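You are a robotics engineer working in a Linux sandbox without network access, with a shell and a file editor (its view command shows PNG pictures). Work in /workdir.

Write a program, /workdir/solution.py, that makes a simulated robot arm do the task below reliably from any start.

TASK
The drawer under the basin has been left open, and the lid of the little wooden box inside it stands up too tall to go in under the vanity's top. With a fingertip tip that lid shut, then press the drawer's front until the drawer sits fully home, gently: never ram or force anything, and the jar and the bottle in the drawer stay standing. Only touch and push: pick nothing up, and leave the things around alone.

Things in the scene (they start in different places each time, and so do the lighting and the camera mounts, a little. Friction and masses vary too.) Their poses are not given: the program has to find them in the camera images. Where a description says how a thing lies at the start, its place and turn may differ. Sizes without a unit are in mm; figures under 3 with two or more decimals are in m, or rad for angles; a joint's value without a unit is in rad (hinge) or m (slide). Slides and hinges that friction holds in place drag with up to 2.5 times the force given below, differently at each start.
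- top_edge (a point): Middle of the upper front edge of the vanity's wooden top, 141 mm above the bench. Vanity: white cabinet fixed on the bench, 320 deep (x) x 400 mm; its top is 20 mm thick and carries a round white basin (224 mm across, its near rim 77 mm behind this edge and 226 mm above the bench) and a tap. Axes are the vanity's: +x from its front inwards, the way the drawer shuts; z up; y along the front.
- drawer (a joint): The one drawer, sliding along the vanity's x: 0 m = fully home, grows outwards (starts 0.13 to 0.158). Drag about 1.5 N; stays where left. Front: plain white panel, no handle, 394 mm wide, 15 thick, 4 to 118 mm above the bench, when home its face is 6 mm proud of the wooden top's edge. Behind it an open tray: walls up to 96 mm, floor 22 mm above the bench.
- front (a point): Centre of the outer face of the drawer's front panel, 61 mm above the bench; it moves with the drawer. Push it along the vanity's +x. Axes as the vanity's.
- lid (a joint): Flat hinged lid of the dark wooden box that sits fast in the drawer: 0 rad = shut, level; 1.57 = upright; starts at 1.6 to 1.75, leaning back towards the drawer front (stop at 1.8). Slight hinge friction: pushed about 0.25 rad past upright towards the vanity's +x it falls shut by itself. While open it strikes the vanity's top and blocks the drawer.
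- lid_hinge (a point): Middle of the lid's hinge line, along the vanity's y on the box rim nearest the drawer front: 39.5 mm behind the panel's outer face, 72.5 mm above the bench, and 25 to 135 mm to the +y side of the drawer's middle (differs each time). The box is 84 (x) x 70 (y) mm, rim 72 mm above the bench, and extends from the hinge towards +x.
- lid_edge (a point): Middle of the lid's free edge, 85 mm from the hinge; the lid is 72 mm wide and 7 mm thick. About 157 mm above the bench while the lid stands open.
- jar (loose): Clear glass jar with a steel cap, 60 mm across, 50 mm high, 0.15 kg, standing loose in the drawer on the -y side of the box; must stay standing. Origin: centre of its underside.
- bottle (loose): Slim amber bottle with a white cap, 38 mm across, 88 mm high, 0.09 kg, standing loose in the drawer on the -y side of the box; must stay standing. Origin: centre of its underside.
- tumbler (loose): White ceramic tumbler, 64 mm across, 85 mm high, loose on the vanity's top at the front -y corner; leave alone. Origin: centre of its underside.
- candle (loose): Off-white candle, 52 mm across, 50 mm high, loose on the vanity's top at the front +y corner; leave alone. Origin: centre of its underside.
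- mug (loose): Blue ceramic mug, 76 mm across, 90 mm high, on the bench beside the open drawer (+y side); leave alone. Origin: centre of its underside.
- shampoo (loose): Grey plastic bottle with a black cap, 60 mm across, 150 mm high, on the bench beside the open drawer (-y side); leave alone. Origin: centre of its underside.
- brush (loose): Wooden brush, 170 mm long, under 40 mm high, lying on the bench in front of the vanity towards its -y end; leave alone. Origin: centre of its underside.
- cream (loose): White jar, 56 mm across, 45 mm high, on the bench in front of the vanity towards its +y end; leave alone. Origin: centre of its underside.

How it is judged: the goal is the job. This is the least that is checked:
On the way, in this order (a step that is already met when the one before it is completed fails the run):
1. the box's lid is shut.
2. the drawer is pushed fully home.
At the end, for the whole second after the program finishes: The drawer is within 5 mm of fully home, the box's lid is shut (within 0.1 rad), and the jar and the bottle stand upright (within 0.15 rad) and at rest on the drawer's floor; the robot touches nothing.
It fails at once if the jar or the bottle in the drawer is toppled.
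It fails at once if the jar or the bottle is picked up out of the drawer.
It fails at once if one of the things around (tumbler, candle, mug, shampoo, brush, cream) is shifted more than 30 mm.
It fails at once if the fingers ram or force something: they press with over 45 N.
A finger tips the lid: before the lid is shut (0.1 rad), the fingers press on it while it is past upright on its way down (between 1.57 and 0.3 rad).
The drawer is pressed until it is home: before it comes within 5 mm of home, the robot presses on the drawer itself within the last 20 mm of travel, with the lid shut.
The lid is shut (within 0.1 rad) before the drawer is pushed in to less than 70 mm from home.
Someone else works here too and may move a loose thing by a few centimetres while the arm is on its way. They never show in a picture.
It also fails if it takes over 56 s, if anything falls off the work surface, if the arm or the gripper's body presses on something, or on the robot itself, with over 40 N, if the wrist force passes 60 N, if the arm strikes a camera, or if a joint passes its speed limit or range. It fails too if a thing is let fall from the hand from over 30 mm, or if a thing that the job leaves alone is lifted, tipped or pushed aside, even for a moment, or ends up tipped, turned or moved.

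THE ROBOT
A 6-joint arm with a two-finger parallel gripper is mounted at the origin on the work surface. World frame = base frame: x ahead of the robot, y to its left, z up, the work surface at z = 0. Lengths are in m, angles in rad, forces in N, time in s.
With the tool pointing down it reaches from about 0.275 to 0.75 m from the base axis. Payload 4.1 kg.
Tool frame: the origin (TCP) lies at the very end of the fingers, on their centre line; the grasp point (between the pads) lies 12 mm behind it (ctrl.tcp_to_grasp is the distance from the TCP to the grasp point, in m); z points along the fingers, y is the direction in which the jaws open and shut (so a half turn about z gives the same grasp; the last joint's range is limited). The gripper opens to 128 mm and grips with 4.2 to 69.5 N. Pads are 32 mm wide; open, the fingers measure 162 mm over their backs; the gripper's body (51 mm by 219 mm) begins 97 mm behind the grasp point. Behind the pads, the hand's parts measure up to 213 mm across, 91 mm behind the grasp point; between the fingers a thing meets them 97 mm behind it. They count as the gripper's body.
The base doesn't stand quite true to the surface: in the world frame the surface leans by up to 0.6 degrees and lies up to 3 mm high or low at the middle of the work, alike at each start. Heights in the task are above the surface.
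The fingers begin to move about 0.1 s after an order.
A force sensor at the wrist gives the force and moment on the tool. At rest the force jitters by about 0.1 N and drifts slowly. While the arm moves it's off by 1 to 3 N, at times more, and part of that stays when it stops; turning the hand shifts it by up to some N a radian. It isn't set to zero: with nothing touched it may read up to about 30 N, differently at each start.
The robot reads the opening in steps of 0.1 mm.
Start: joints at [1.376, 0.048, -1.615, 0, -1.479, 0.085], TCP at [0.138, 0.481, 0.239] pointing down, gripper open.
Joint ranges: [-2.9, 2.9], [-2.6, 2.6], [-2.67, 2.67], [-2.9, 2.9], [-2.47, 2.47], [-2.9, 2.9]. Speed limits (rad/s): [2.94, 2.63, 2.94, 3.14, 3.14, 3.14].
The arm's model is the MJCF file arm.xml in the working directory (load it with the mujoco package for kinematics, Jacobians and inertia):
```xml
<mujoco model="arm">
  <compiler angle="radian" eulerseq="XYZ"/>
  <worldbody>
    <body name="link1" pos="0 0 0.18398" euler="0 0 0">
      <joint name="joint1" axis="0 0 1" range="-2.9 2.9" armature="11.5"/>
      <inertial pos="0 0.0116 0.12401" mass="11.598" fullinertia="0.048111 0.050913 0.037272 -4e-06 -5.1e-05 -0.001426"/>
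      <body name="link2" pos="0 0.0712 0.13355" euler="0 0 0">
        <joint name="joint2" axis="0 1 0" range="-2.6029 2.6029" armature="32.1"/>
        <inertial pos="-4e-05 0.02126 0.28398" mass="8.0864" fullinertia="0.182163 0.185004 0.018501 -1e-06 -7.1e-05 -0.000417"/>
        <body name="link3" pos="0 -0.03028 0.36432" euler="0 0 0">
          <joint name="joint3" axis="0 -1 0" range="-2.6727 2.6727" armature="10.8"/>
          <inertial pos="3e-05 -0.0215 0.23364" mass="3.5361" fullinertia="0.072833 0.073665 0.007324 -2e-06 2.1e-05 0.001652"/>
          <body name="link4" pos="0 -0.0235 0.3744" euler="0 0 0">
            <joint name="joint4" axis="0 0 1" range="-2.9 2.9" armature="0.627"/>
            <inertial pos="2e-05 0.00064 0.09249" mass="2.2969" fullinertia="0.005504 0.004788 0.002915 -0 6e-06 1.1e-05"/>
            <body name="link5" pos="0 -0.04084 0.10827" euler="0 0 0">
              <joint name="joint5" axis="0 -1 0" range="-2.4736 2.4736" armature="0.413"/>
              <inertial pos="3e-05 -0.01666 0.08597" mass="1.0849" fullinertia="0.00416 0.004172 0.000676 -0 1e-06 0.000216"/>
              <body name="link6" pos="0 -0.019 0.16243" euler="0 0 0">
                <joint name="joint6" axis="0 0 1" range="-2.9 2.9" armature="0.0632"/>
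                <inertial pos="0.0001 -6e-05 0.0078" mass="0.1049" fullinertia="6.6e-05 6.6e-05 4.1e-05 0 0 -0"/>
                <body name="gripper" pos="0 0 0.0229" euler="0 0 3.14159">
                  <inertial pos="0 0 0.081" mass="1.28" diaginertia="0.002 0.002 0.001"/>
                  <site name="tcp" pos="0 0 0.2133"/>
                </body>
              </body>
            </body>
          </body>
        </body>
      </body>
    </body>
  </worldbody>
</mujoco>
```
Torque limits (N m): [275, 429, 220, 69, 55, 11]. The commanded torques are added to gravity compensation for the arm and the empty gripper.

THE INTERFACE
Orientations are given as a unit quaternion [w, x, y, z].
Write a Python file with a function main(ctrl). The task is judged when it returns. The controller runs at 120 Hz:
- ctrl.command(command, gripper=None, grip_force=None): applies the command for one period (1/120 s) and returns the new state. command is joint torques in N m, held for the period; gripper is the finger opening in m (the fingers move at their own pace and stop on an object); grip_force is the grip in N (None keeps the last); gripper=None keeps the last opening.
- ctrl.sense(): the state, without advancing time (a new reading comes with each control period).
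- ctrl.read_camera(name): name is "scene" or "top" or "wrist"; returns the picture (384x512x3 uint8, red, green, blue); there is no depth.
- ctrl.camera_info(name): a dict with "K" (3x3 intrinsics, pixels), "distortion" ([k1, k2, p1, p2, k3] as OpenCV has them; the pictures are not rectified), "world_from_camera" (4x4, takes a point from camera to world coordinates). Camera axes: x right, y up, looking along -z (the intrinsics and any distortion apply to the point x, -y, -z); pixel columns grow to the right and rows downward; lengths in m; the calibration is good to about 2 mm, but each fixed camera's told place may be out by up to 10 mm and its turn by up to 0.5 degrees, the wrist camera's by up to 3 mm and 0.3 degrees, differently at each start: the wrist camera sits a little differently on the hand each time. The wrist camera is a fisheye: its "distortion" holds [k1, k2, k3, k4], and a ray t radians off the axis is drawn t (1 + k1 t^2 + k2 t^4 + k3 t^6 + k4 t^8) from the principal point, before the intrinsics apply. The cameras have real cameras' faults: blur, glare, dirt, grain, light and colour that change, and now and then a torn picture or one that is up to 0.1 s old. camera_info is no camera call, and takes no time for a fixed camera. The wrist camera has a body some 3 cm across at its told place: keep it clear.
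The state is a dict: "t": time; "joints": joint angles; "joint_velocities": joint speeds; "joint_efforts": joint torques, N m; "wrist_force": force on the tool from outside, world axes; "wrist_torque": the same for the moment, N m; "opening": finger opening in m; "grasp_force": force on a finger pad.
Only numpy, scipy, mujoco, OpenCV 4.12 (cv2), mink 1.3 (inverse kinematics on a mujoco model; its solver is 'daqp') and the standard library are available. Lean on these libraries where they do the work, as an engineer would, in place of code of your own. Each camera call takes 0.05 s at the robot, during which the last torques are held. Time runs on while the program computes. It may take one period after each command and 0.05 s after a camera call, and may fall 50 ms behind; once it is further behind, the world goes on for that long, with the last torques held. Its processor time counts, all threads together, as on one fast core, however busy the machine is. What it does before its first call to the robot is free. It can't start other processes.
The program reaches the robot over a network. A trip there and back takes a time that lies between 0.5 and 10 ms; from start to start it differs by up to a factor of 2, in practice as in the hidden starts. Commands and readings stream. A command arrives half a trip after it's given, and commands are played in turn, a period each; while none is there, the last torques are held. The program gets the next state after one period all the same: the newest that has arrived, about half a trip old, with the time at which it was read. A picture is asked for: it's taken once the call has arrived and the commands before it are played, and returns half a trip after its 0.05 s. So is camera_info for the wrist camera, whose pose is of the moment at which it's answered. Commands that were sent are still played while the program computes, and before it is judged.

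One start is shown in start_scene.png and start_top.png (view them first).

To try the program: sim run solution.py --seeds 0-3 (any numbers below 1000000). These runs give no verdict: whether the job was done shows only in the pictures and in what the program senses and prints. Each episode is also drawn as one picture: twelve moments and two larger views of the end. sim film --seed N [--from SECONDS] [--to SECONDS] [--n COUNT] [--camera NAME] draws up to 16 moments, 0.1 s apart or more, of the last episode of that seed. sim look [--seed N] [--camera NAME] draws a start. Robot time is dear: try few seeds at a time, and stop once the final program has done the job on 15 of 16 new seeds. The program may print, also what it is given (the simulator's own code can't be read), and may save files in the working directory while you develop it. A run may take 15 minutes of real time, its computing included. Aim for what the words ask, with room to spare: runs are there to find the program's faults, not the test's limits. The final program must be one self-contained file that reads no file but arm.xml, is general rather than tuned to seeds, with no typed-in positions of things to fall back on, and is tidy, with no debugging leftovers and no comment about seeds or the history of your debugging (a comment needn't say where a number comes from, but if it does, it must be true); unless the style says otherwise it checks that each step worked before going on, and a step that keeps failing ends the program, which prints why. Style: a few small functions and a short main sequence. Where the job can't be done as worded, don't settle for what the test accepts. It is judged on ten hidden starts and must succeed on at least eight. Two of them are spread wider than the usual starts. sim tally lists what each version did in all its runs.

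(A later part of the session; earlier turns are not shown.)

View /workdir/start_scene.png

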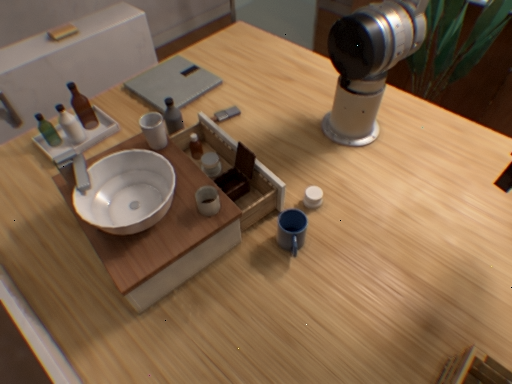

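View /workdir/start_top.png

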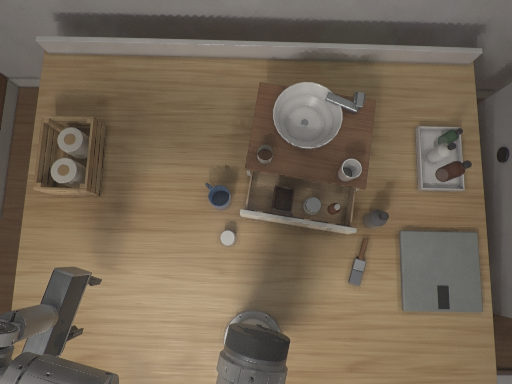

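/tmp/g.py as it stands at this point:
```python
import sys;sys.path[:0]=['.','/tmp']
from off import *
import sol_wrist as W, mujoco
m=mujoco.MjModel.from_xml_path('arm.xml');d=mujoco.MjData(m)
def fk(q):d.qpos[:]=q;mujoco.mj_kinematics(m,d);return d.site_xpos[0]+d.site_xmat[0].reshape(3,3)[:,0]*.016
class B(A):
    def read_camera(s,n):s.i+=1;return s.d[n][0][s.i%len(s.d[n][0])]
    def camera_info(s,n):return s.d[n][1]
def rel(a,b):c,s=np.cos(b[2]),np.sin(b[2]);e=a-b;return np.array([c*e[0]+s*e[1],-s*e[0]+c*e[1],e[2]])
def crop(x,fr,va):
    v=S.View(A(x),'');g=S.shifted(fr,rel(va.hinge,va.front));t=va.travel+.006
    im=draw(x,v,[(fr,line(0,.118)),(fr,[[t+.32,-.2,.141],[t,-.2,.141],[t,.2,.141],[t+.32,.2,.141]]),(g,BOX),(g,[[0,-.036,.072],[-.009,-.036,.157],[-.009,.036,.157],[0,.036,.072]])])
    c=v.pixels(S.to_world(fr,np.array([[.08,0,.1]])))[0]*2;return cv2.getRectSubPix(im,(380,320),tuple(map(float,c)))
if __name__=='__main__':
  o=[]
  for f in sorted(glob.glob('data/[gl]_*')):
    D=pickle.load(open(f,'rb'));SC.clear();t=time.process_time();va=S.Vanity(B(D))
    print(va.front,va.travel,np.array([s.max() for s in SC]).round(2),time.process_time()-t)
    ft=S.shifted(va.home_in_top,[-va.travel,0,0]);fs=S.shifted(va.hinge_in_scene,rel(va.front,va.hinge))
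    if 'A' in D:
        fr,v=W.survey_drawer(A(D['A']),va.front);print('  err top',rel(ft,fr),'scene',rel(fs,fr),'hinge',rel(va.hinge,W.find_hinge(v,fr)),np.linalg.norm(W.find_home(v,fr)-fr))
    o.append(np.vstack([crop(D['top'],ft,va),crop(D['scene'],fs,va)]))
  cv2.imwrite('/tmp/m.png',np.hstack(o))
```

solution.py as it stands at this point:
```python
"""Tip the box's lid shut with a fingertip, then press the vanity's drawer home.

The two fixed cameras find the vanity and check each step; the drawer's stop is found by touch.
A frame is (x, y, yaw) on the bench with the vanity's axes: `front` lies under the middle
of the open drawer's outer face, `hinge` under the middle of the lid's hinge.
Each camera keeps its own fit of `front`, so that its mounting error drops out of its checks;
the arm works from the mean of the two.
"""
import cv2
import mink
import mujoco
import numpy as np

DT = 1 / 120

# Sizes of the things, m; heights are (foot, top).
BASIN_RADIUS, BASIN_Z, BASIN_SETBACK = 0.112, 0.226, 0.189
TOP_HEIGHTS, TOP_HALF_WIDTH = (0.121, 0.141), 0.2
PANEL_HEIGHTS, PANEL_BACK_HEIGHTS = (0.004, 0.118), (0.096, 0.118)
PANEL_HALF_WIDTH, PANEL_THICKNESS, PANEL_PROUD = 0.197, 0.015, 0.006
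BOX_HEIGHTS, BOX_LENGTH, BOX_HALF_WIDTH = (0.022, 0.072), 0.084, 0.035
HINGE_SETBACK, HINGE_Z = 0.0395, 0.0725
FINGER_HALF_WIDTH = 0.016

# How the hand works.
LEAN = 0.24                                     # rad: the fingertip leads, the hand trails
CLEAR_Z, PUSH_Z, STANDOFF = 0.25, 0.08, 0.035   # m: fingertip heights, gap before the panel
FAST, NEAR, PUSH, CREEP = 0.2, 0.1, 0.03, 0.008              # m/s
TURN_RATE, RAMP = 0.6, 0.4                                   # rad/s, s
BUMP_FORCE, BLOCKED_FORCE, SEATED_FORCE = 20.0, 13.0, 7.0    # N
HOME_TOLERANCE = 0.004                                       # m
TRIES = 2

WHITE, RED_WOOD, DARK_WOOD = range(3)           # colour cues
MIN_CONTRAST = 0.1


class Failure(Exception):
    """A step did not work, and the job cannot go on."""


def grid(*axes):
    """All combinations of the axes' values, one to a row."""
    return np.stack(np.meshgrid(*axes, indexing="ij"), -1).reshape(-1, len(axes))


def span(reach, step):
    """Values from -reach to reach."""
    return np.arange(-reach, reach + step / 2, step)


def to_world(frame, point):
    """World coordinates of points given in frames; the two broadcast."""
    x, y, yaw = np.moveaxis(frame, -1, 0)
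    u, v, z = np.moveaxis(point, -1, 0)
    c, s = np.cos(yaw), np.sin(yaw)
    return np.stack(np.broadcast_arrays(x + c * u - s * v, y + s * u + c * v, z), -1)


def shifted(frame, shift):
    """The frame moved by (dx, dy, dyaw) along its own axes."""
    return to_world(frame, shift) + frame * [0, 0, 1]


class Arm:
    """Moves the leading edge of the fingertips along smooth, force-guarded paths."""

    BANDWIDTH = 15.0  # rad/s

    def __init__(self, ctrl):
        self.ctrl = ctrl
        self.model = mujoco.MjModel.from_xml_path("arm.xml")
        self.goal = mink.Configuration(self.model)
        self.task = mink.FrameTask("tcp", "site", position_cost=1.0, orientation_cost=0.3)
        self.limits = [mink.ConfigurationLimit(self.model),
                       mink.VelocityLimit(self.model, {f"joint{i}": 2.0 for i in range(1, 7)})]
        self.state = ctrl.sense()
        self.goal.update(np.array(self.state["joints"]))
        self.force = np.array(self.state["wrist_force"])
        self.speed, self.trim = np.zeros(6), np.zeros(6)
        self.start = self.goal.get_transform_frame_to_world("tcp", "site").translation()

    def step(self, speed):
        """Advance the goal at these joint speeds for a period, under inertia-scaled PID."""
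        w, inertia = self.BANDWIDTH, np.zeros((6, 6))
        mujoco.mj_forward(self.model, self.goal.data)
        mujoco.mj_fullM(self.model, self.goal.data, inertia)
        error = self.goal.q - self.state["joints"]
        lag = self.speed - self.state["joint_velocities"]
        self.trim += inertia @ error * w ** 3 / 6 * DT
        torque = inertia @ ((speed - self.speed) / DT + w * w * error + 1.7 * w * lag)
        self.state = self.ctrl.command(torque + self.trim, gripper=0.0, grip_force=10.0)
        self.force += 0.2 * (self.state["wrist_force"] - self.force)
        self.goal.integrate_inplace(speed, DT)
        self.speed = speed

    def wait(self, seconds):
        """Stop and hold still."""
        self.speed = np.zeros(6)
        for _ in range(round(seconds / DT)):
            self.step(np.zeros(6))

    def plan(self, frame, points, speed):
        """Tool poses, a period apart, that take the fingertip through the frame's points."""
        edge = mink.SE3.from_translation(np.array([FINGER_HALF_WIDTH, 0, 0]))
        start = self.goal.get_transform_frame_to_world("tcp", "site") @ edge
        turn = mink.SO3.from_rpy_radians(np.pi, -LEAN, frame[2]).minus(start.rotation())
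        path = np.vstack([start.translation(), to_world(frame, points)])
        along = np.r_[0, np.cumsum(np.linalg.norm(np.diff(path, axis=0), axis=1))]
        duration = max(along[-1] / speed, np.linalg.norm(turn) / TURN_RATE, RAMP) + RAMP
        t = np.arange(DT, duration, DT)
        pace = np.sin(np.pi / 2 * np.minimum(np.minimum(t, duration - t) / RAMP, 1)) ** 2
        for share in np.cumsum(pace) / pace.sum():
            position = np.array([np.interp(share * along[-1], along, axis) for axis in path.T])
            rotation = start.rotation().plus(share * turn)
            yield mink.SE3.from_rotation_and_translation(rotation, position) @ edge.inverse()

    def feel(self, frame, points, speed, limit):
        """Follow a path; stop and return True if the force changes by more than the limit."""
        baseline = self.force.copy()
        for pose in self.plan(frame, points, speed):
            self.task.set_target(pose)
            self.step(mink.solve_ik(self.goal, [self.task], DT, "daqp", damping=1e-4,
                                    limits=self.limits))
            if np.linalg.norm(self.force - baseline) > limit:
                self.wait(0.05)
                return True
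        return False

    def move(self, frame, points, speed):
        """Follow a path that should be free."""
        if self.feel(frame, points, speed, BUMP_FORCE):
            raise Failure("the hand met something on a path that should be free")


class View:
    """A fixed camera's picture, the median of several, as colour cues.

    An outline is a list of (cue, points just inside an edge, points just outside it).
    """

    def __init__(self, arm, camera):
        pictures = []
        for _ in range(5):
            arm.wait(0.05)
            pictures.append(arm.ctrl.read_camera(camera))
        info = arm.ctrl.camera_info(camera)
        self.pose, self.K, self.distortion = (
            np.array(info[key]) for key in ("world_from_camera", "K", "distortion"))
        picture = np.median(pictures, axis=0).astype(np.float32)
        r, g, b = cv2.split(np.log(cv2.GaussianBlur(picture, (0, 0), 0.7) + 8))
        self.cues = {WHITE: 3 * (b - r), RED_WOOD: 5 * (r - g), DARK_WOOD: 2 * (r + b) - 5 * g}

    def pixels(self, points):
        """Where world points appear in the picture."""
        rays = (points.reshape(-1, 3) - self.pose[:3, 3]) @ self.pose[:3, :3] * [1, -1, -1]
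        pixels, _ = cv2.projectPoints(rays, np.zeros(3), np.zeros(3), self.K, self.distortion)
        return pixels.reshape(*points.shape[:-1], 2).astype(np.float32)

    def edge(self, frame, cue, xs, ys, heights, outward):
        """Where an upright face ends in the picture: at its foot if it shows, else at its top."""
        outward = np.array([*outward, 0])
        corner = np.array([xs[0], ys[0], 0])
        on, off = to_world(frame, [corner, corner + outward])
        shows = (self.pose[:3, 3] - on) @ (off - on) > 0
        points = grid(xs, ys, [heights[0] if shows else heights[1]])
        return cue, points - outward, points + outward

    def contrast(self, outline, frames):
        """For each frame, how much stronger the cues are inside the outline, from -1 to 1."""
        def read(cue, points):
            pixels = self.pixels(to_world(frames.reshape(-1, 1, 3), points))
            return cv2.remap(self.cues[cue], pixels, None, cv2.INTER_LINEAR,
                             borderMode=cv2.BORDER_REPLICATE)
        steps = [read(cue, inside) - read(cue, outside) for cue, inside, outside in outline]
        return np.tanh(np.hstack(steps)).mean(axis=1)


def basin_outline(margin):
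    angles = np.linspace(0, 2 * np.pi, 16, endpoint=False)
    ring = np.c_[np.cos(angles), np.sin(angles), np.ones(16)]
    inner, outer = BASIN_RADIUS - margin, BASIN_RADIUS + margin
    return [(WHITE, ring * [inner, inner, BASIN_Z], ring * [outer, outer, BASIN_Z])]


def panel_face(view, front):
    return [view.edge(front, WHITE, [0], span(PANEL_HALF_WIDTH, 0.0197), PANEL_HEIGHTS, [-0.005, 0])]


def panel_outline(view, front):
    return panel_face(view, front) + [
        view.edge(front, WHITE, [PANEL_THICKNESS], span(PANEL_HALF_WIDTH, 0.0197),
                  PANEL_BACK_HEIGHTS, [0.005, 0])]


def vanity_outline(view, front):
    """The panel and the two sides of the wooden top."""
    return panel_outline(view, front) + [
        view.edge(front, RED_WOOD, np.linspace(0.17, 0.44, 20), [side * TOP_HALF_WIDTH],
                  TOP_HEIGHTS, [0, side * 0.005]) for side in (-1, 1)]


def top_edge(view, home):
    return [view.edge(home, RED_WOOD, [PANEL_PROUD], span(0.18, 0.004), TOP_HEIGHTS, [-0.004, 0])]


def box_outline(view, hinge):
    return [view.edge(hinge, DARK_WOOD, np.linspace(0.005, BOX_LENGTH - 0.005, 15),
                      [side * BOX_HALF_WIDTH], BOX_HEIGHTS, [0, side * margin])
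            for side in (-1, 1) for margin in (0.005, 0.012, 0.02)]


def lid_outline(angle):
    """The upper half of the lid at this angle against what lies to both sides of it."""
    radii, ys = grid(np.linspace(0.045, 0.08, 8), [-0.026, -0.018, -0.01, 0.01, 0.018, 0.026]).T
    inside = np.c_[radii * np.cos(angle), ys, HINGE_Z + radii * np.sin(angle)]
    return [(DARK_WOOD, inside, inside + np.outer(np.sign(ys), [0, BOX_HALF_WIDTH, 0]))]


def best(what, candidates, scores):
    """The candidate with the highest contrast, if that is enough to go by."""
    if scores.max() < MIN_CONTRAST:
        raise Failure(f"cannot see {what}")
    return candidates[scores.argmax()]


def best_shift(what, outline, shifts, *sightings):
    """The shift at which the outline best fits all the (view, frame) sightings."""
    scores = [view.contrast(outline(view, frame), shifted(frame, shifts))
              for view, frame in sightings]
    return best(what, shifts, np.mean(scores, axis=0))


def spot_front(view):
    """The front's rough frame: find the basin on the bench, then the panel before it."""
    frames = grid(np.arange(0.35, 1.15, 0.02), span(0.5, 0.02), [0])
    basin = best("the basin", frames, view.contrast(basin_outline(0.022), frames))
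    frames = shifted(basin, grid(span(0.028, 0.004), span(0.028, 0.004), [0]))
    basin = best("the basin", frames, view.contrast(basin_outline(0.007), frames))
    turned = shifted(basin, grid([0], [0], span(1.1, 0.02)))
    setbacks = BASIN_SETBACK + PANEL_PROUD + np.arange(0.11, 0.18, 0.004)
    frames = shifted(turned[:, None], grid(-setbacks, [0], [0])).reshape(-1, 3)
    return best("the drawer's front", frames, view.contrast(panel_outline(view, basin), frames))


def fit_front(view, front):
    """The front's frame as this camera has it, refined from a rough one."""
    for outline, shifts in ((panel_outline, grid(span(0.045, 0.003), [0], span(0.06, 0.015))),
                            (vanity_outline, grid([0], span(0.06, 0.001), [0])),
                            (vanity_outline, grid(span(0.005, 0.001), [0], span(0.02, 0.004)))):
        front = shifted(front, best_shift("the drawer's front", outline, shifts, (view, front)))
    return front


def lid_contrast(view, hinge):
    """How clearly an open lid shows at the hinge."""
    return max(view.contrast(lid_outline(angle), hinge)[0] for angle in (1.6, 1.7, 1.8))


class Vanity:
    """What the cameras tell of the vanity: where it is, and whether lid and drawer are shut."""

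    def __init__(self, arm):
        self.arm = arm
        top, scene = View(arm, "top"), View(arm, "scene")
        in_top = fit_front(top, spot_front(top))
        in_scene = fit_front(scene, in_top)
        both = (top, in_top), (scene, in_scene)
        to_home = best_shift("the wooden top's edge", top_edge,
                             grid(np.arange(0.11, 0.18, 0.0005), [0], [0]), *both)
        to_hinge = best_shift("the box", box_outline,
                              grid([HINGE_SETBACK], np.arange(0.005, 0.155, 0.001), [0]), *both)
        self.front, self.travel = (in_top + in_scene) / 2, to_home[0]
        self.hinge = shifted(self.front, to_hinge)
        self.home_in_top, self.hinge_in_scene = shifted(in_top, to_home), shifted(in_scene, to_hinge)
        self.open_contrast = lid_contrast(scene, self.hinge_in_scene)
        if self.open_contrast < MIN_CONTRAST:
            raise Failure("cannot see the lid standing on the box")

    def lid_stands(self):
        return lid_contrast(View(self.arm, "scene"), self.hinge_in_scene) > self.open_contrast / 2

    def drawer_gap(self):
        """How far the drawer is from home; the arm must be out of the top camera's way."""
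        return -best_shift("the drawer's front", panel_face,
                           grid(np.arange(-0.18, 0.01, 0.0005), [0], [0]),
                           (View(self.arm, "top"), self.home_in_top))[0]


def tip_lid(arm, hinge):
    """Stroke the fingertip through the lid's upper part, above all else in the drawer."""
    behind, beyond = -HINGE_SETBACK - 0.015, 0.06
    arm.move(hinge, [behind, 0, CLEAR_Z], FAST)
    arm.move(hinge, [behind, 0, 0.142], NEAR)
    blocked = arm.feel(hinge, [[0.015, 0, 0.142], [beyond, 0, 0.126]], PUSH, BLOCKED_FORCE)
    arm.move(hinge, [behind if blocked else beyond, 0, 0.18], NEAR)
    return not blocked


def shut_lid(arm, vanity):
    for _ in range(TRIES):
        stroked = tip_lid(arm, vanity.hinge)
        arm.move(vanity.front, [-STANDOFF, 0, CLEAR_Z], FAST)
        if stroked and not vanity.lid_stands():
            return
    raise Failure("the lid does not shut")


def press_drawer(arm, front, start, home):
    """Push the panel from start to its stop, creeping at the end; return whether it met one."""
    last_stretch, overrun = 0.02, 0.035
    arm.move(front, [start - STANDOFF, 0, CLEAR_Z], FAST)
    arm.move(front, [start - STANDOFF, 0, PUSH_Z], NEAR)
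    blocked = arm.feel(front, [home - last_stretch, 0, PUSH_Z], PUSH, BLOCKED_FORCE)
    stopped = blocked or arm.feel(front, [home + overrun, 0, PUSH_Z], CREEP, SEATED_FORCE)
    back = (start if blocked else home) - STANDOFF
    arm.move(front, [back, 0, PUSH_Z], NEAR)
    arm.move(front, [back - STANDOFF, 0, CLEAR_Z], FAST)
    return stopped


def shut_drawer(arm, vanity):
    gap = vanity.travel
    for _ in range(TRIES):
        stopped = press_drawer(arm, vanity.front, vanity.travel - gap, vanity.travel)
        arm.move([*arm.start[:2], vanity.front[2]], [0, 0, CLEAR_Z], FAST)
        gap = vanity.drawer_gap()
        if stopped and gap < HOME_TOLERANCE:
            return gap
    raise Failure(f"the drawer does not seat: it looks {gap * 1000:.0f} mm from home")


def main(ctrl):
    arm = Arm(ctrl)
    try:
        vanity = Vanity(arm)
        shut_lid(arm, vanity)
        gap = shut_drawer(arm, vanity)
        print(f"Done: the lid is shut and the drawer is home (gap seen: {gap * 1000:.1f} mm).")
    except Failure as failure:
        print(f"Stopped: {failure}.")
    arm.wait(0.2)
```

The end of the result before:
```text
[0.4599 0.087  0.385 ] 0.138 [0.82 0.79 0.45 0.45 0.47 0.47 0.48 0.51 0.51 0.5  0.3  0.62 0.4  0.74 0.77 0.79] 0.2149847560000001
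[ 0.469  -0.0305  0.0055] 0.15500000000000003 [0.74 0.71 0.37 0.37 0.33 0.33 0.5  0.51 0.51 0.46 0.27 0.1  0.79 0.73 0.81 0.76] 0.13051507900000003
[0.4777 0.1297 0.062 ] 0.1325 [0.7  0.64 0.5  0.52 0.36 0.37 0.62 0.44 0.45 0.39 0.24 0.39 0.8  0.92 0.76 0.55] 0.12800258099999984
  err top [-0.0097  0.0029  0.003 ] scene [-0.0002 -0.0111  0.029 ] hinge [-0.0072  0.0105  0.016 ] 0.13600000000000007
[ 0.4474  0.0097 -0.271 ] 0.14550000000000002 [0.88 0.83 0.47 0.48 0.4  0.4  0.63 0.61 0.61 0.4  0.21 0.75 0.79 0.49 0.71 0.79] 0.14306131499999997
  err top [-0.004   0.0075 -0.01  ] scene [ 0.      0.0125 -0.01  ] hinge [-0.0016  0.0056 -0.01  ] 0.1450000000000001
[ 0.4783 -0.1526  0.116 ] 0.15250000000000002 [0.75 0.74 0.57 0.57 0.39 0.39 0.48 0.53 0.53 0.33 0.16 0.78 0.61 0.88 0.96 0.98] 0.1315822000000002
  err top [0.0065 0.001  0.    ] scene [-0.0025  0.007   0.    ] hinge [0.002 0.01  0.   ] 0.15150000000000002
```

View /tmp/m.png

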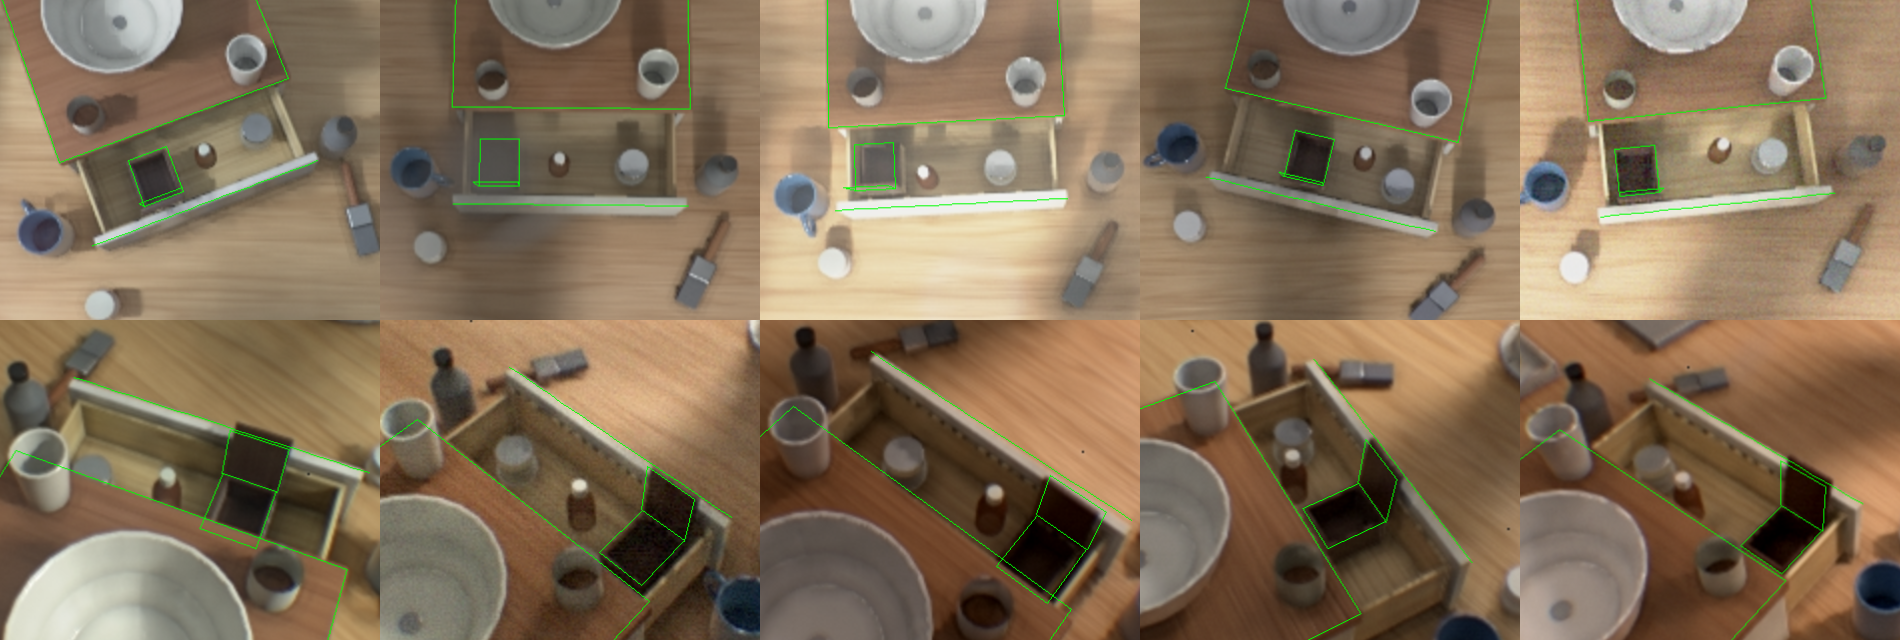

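```bash
cd /workdir; sed -i 's/view.edge(front, RED_WOOD, np.linspace(0.17/view.edge(front, DARK_WOOD, np.linspace(0.17/' solution.py; python /tmp/g.py; cat > /tmp/h.py <<'E'
import sys;sys.path[:0]=['.','/tmp']
from g import *
from scipy.spatial.transform import Rotation as R
Ds=[pickle.load(open(f,'rb')) for f in sorted(glob.glob('data/[gl]_*'))];I={}
for n in ('top','scene'):
    T=np.array([D[n][1]['world_from_camera'] for D in Ds]);M=T.mean(0);M[:3,:3]=R.from_matrix(T[:,:3,:3]).mean().as_matrix();I[n]=dict(Ds[0][n][1],world_from_camera=M)
o=[]
for i in range(20):
    D={n:([cv2.imread(f'data/{n}_{i}.png')[...,::-1]],I[n]) for n in I};SC.clear()
    try:va=S.Vanity(B(D))
    except S.Failure as e:print(i,e);o.append(o[-1]*0);continue
    ft=S.shifted(va.home_in_top,[-va.travel,0,0]);fs=S.shifted(va.hinge_in_scene,rel(va.front,va.hinge))
    print(i,rel(fs,ft),round(va.travel,4),np.array([s.max() for s in SC]).round(2))
    o.append(np.vstack([crop(D['top'],ft,va),crop(D['scene'],fs,va)]))
o.append(o[-1]*0)
cv2.imwrite('/tmp/m.png',cv2.resize(np.vstack([np.hstack(o[i:i+7]) for i in (0,7,14)]),None,fx=.75,fy=.75,interpolation=cv2.INTER_AREA))
E
python /tmp/h.py
```

View /tmp/m.png

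```text
[0.4597 0.0874 0.385 ] 0.138 [0.82 0.79 0.45 0.45 0.44 0.44 0.48 0.48 0.48 0.5  0.3  0.62 0.4  0.74 0.77 0.79] 0.275292365
[ 0.4695 -0.028   0.    ] 0.15650000000000003 [0.74 0.71 0.37 0.37 0.29 0.29 0.53 0.38 0.38 0.46 0.33 0.1  0.78 0.71 0.81 0.78] 0.12017765399999991
[0.4782 0.1292 0.0565] 0.131 [0.7  0.64 0.5  0.52 0.39 0.4  0.61 0.42 0.42 0.39 0.34 0.4  0.79 0.92 0.81 0.6 ] 0.12388948199999983
  err top [-0.0086  0.0025  0.0025] scene [-0.0004 -0.0145  0.0175] hinge [-0.0059  0.0113  0.01  ] 0.13599999999999998
[ 0.4478  0.0111 -0.271 ] 0.14550000000000002 [0.88 0.83 0.47 0.48 0.37 0.37 0.63 0.48 0.49 0.4  0.21 0.75 0.79 0.57 0.74 0.8 ] 0.12383944199999997
  err top [-0.004  0.008 -0.01 ] scene [ 0.     0.016 -0.01 ] hinge [-0.0016  0.0056 -0.01  ] 0.14500000000000002
[ 0.4785 -0.1505  0.11  ] 0.15200000000000002 [0.75 0.74 0.57 0.57 0.38 0.39 0.47 0.38 0.39 0.33 0.17 0.78 0.61 0.87 0.96 0.98] 0.12089793299999996
  err top [ 0.007   0.0029 -0.01  ] scene [-0.001  0.009 -0.006] hinge [ 0.004   0.0107 -0.008 ] 0.15200000000000008
0 [ 0.0122 -0.004   0.06  ] 0.154 [0.74 0.71 0.37 0.37 0.29 0.29 0.52 0.39 0.39 0.45 0.26 0.14 0.74 0.63 0.76 0.73]
1 [-0.012 -0.026  0.   ] 0.14 [0.8  0.75 0.45 0.47 0.39 0.39 0.5  0.47 0.47 0.51 0.3  0.64 0.42 0.75 0.77 0.8 ]
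2 [-0.0033  0.0239 -0.03  ] 0.1485 [0.86 0.76 0.62 0.63 0.45 0.46 0.82 0.58 0.58 0.42 0.55 0.6  0.81 0.8  0.66 0.44]
3 [-0.016  0.009  0.   ] 0.1365 [0.77 0.72 0.49 0.49 0.38 0.39 0.66 0.54 0.54 0.23 0.15 0.74 0.79 0.51 0.6  0.47]
4 [0.0457 0.011  0.026 ] 0.1465 [0.72 0.74 0.51 0.52 0.39 0.39 0.71 0.5  0.51 0.35 0.52 0.69 0.83 0.43 0.61 0.72]
5 [ 0.0001 -0.01    0.027 ] 0.1305 [0.67 0.65 0.41 0.41 0.36 0.36 0.49 0.36 0.36 0.27 0.21 0.63 0.65 0.85 0.91 0.88]
6 [ 0.0384 -0.012   0.03  ] 0.1575 [0.72 0.71 0.54 0.54 0.37 0.38 0.47 0.43 0.43 0.38 0.34 0.63 0.71 0.38 0.53 0.57]
7 [-0.0069  0.029   0.03  ] 0.1465 [0.75 0.73 0.57 0.59 0.45 0.46 0.77 0.54 0.54 0.33 0.37 0.66 0.95 0.72 0.47 0.32]
8 [ 0.0221 -0.005   0.034 ] 0.152 [0.73 0.67 0.48 0.48 0.4  0.4  0.51 0.47 0.47 0.36 0.46 0.75 0.94 0.86 0.93 0.9 ]
9 [ 0.0412 -0.011   0.015 ] 0.152 [0.79 0.75 0.56 0.56 0.4  0.4  0.47 0.36 0.38 0.33 0.14 0.81 0.6  0.87 0.96 0.98]
10 [-0.0138  0.036  -0.06  ] 0.1445 [0.85 0.82 0.48 0.48 0.39 0.39 0.61 0.48 0.49 0.41 0.2  0.77 0.81 0.52 0.7  0.77]
11 [-0.0236 -0.013   0.03  ] 0.1325 [0.7  0.64 0.5  0.51 0.4  0.41 0.61 0.44 0.44 0.34 0.21 0.4  0.8  0.91 0.74 0.54]
12 [-0.0138 -0.026   0.045 ] 0.1405 [0.71 0.66 0.62 0.63 0.43 0.43 0.48 0.34 0.34 0.4  0.53 0.62 0.6  0.57 0.67 0.7 ]
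13 [ 0.0043 -0.02    0.015 ] 0.137 [0.65 0.6  0.55 0.56 0.38 0.38 0.66 0.51 0.51 0.25 0.39 0.51 0.74 0.56 0.67 0.67]
14 [ 0.024  0.001 -0.015] 0.147 [0.8  0.75 0.53 0.54 0.35 0.36 0.59 0.48 0.48 0.36 0.43 0.57 0.78 0.04 0.25 0.67]
15 [ 0.0333 -0.023   0.019 ] 0.143 [0.72 0.61 0.6  0.6  0.43 0.43 0.55 0.39 0.39 0.45 0.29 0.69 0.81 0.82 0.91 0.93]
16 [ 0.025 -0.004  0.   ] 0.148 [0.68 0.71 0.49 0.51 0.36 0.37 0.4  0.37 0.37 0.47 0.47 0.69 0.54 0.31 0.49 0.63]
17 [0.0137 0.01   0.03  ] 0.1395 [0.78 0.76 0.56 0.56 0.4  0.4  0.54 0.49 0.5  0.33 0.18 0.67 0.59 0.57 0.69 0.61]
18 [ 0.0068 -0.026   0.034 ] 0.1555 [0.78 0.71 0.58 0.58 0.42 0.42 0.42 0.34 0.34 0.28 0.16 0.68 0.57 0.79 0.85 0.87]
19 [ 0.0261 -0.002   0.03  ] 0.138 [0.8  0.76 0.55 0.55 0.36 0.36 0.69 0.55 0.56 0.47 0.61 0.61 0.73 0.87 0.84 0.8 ]
```

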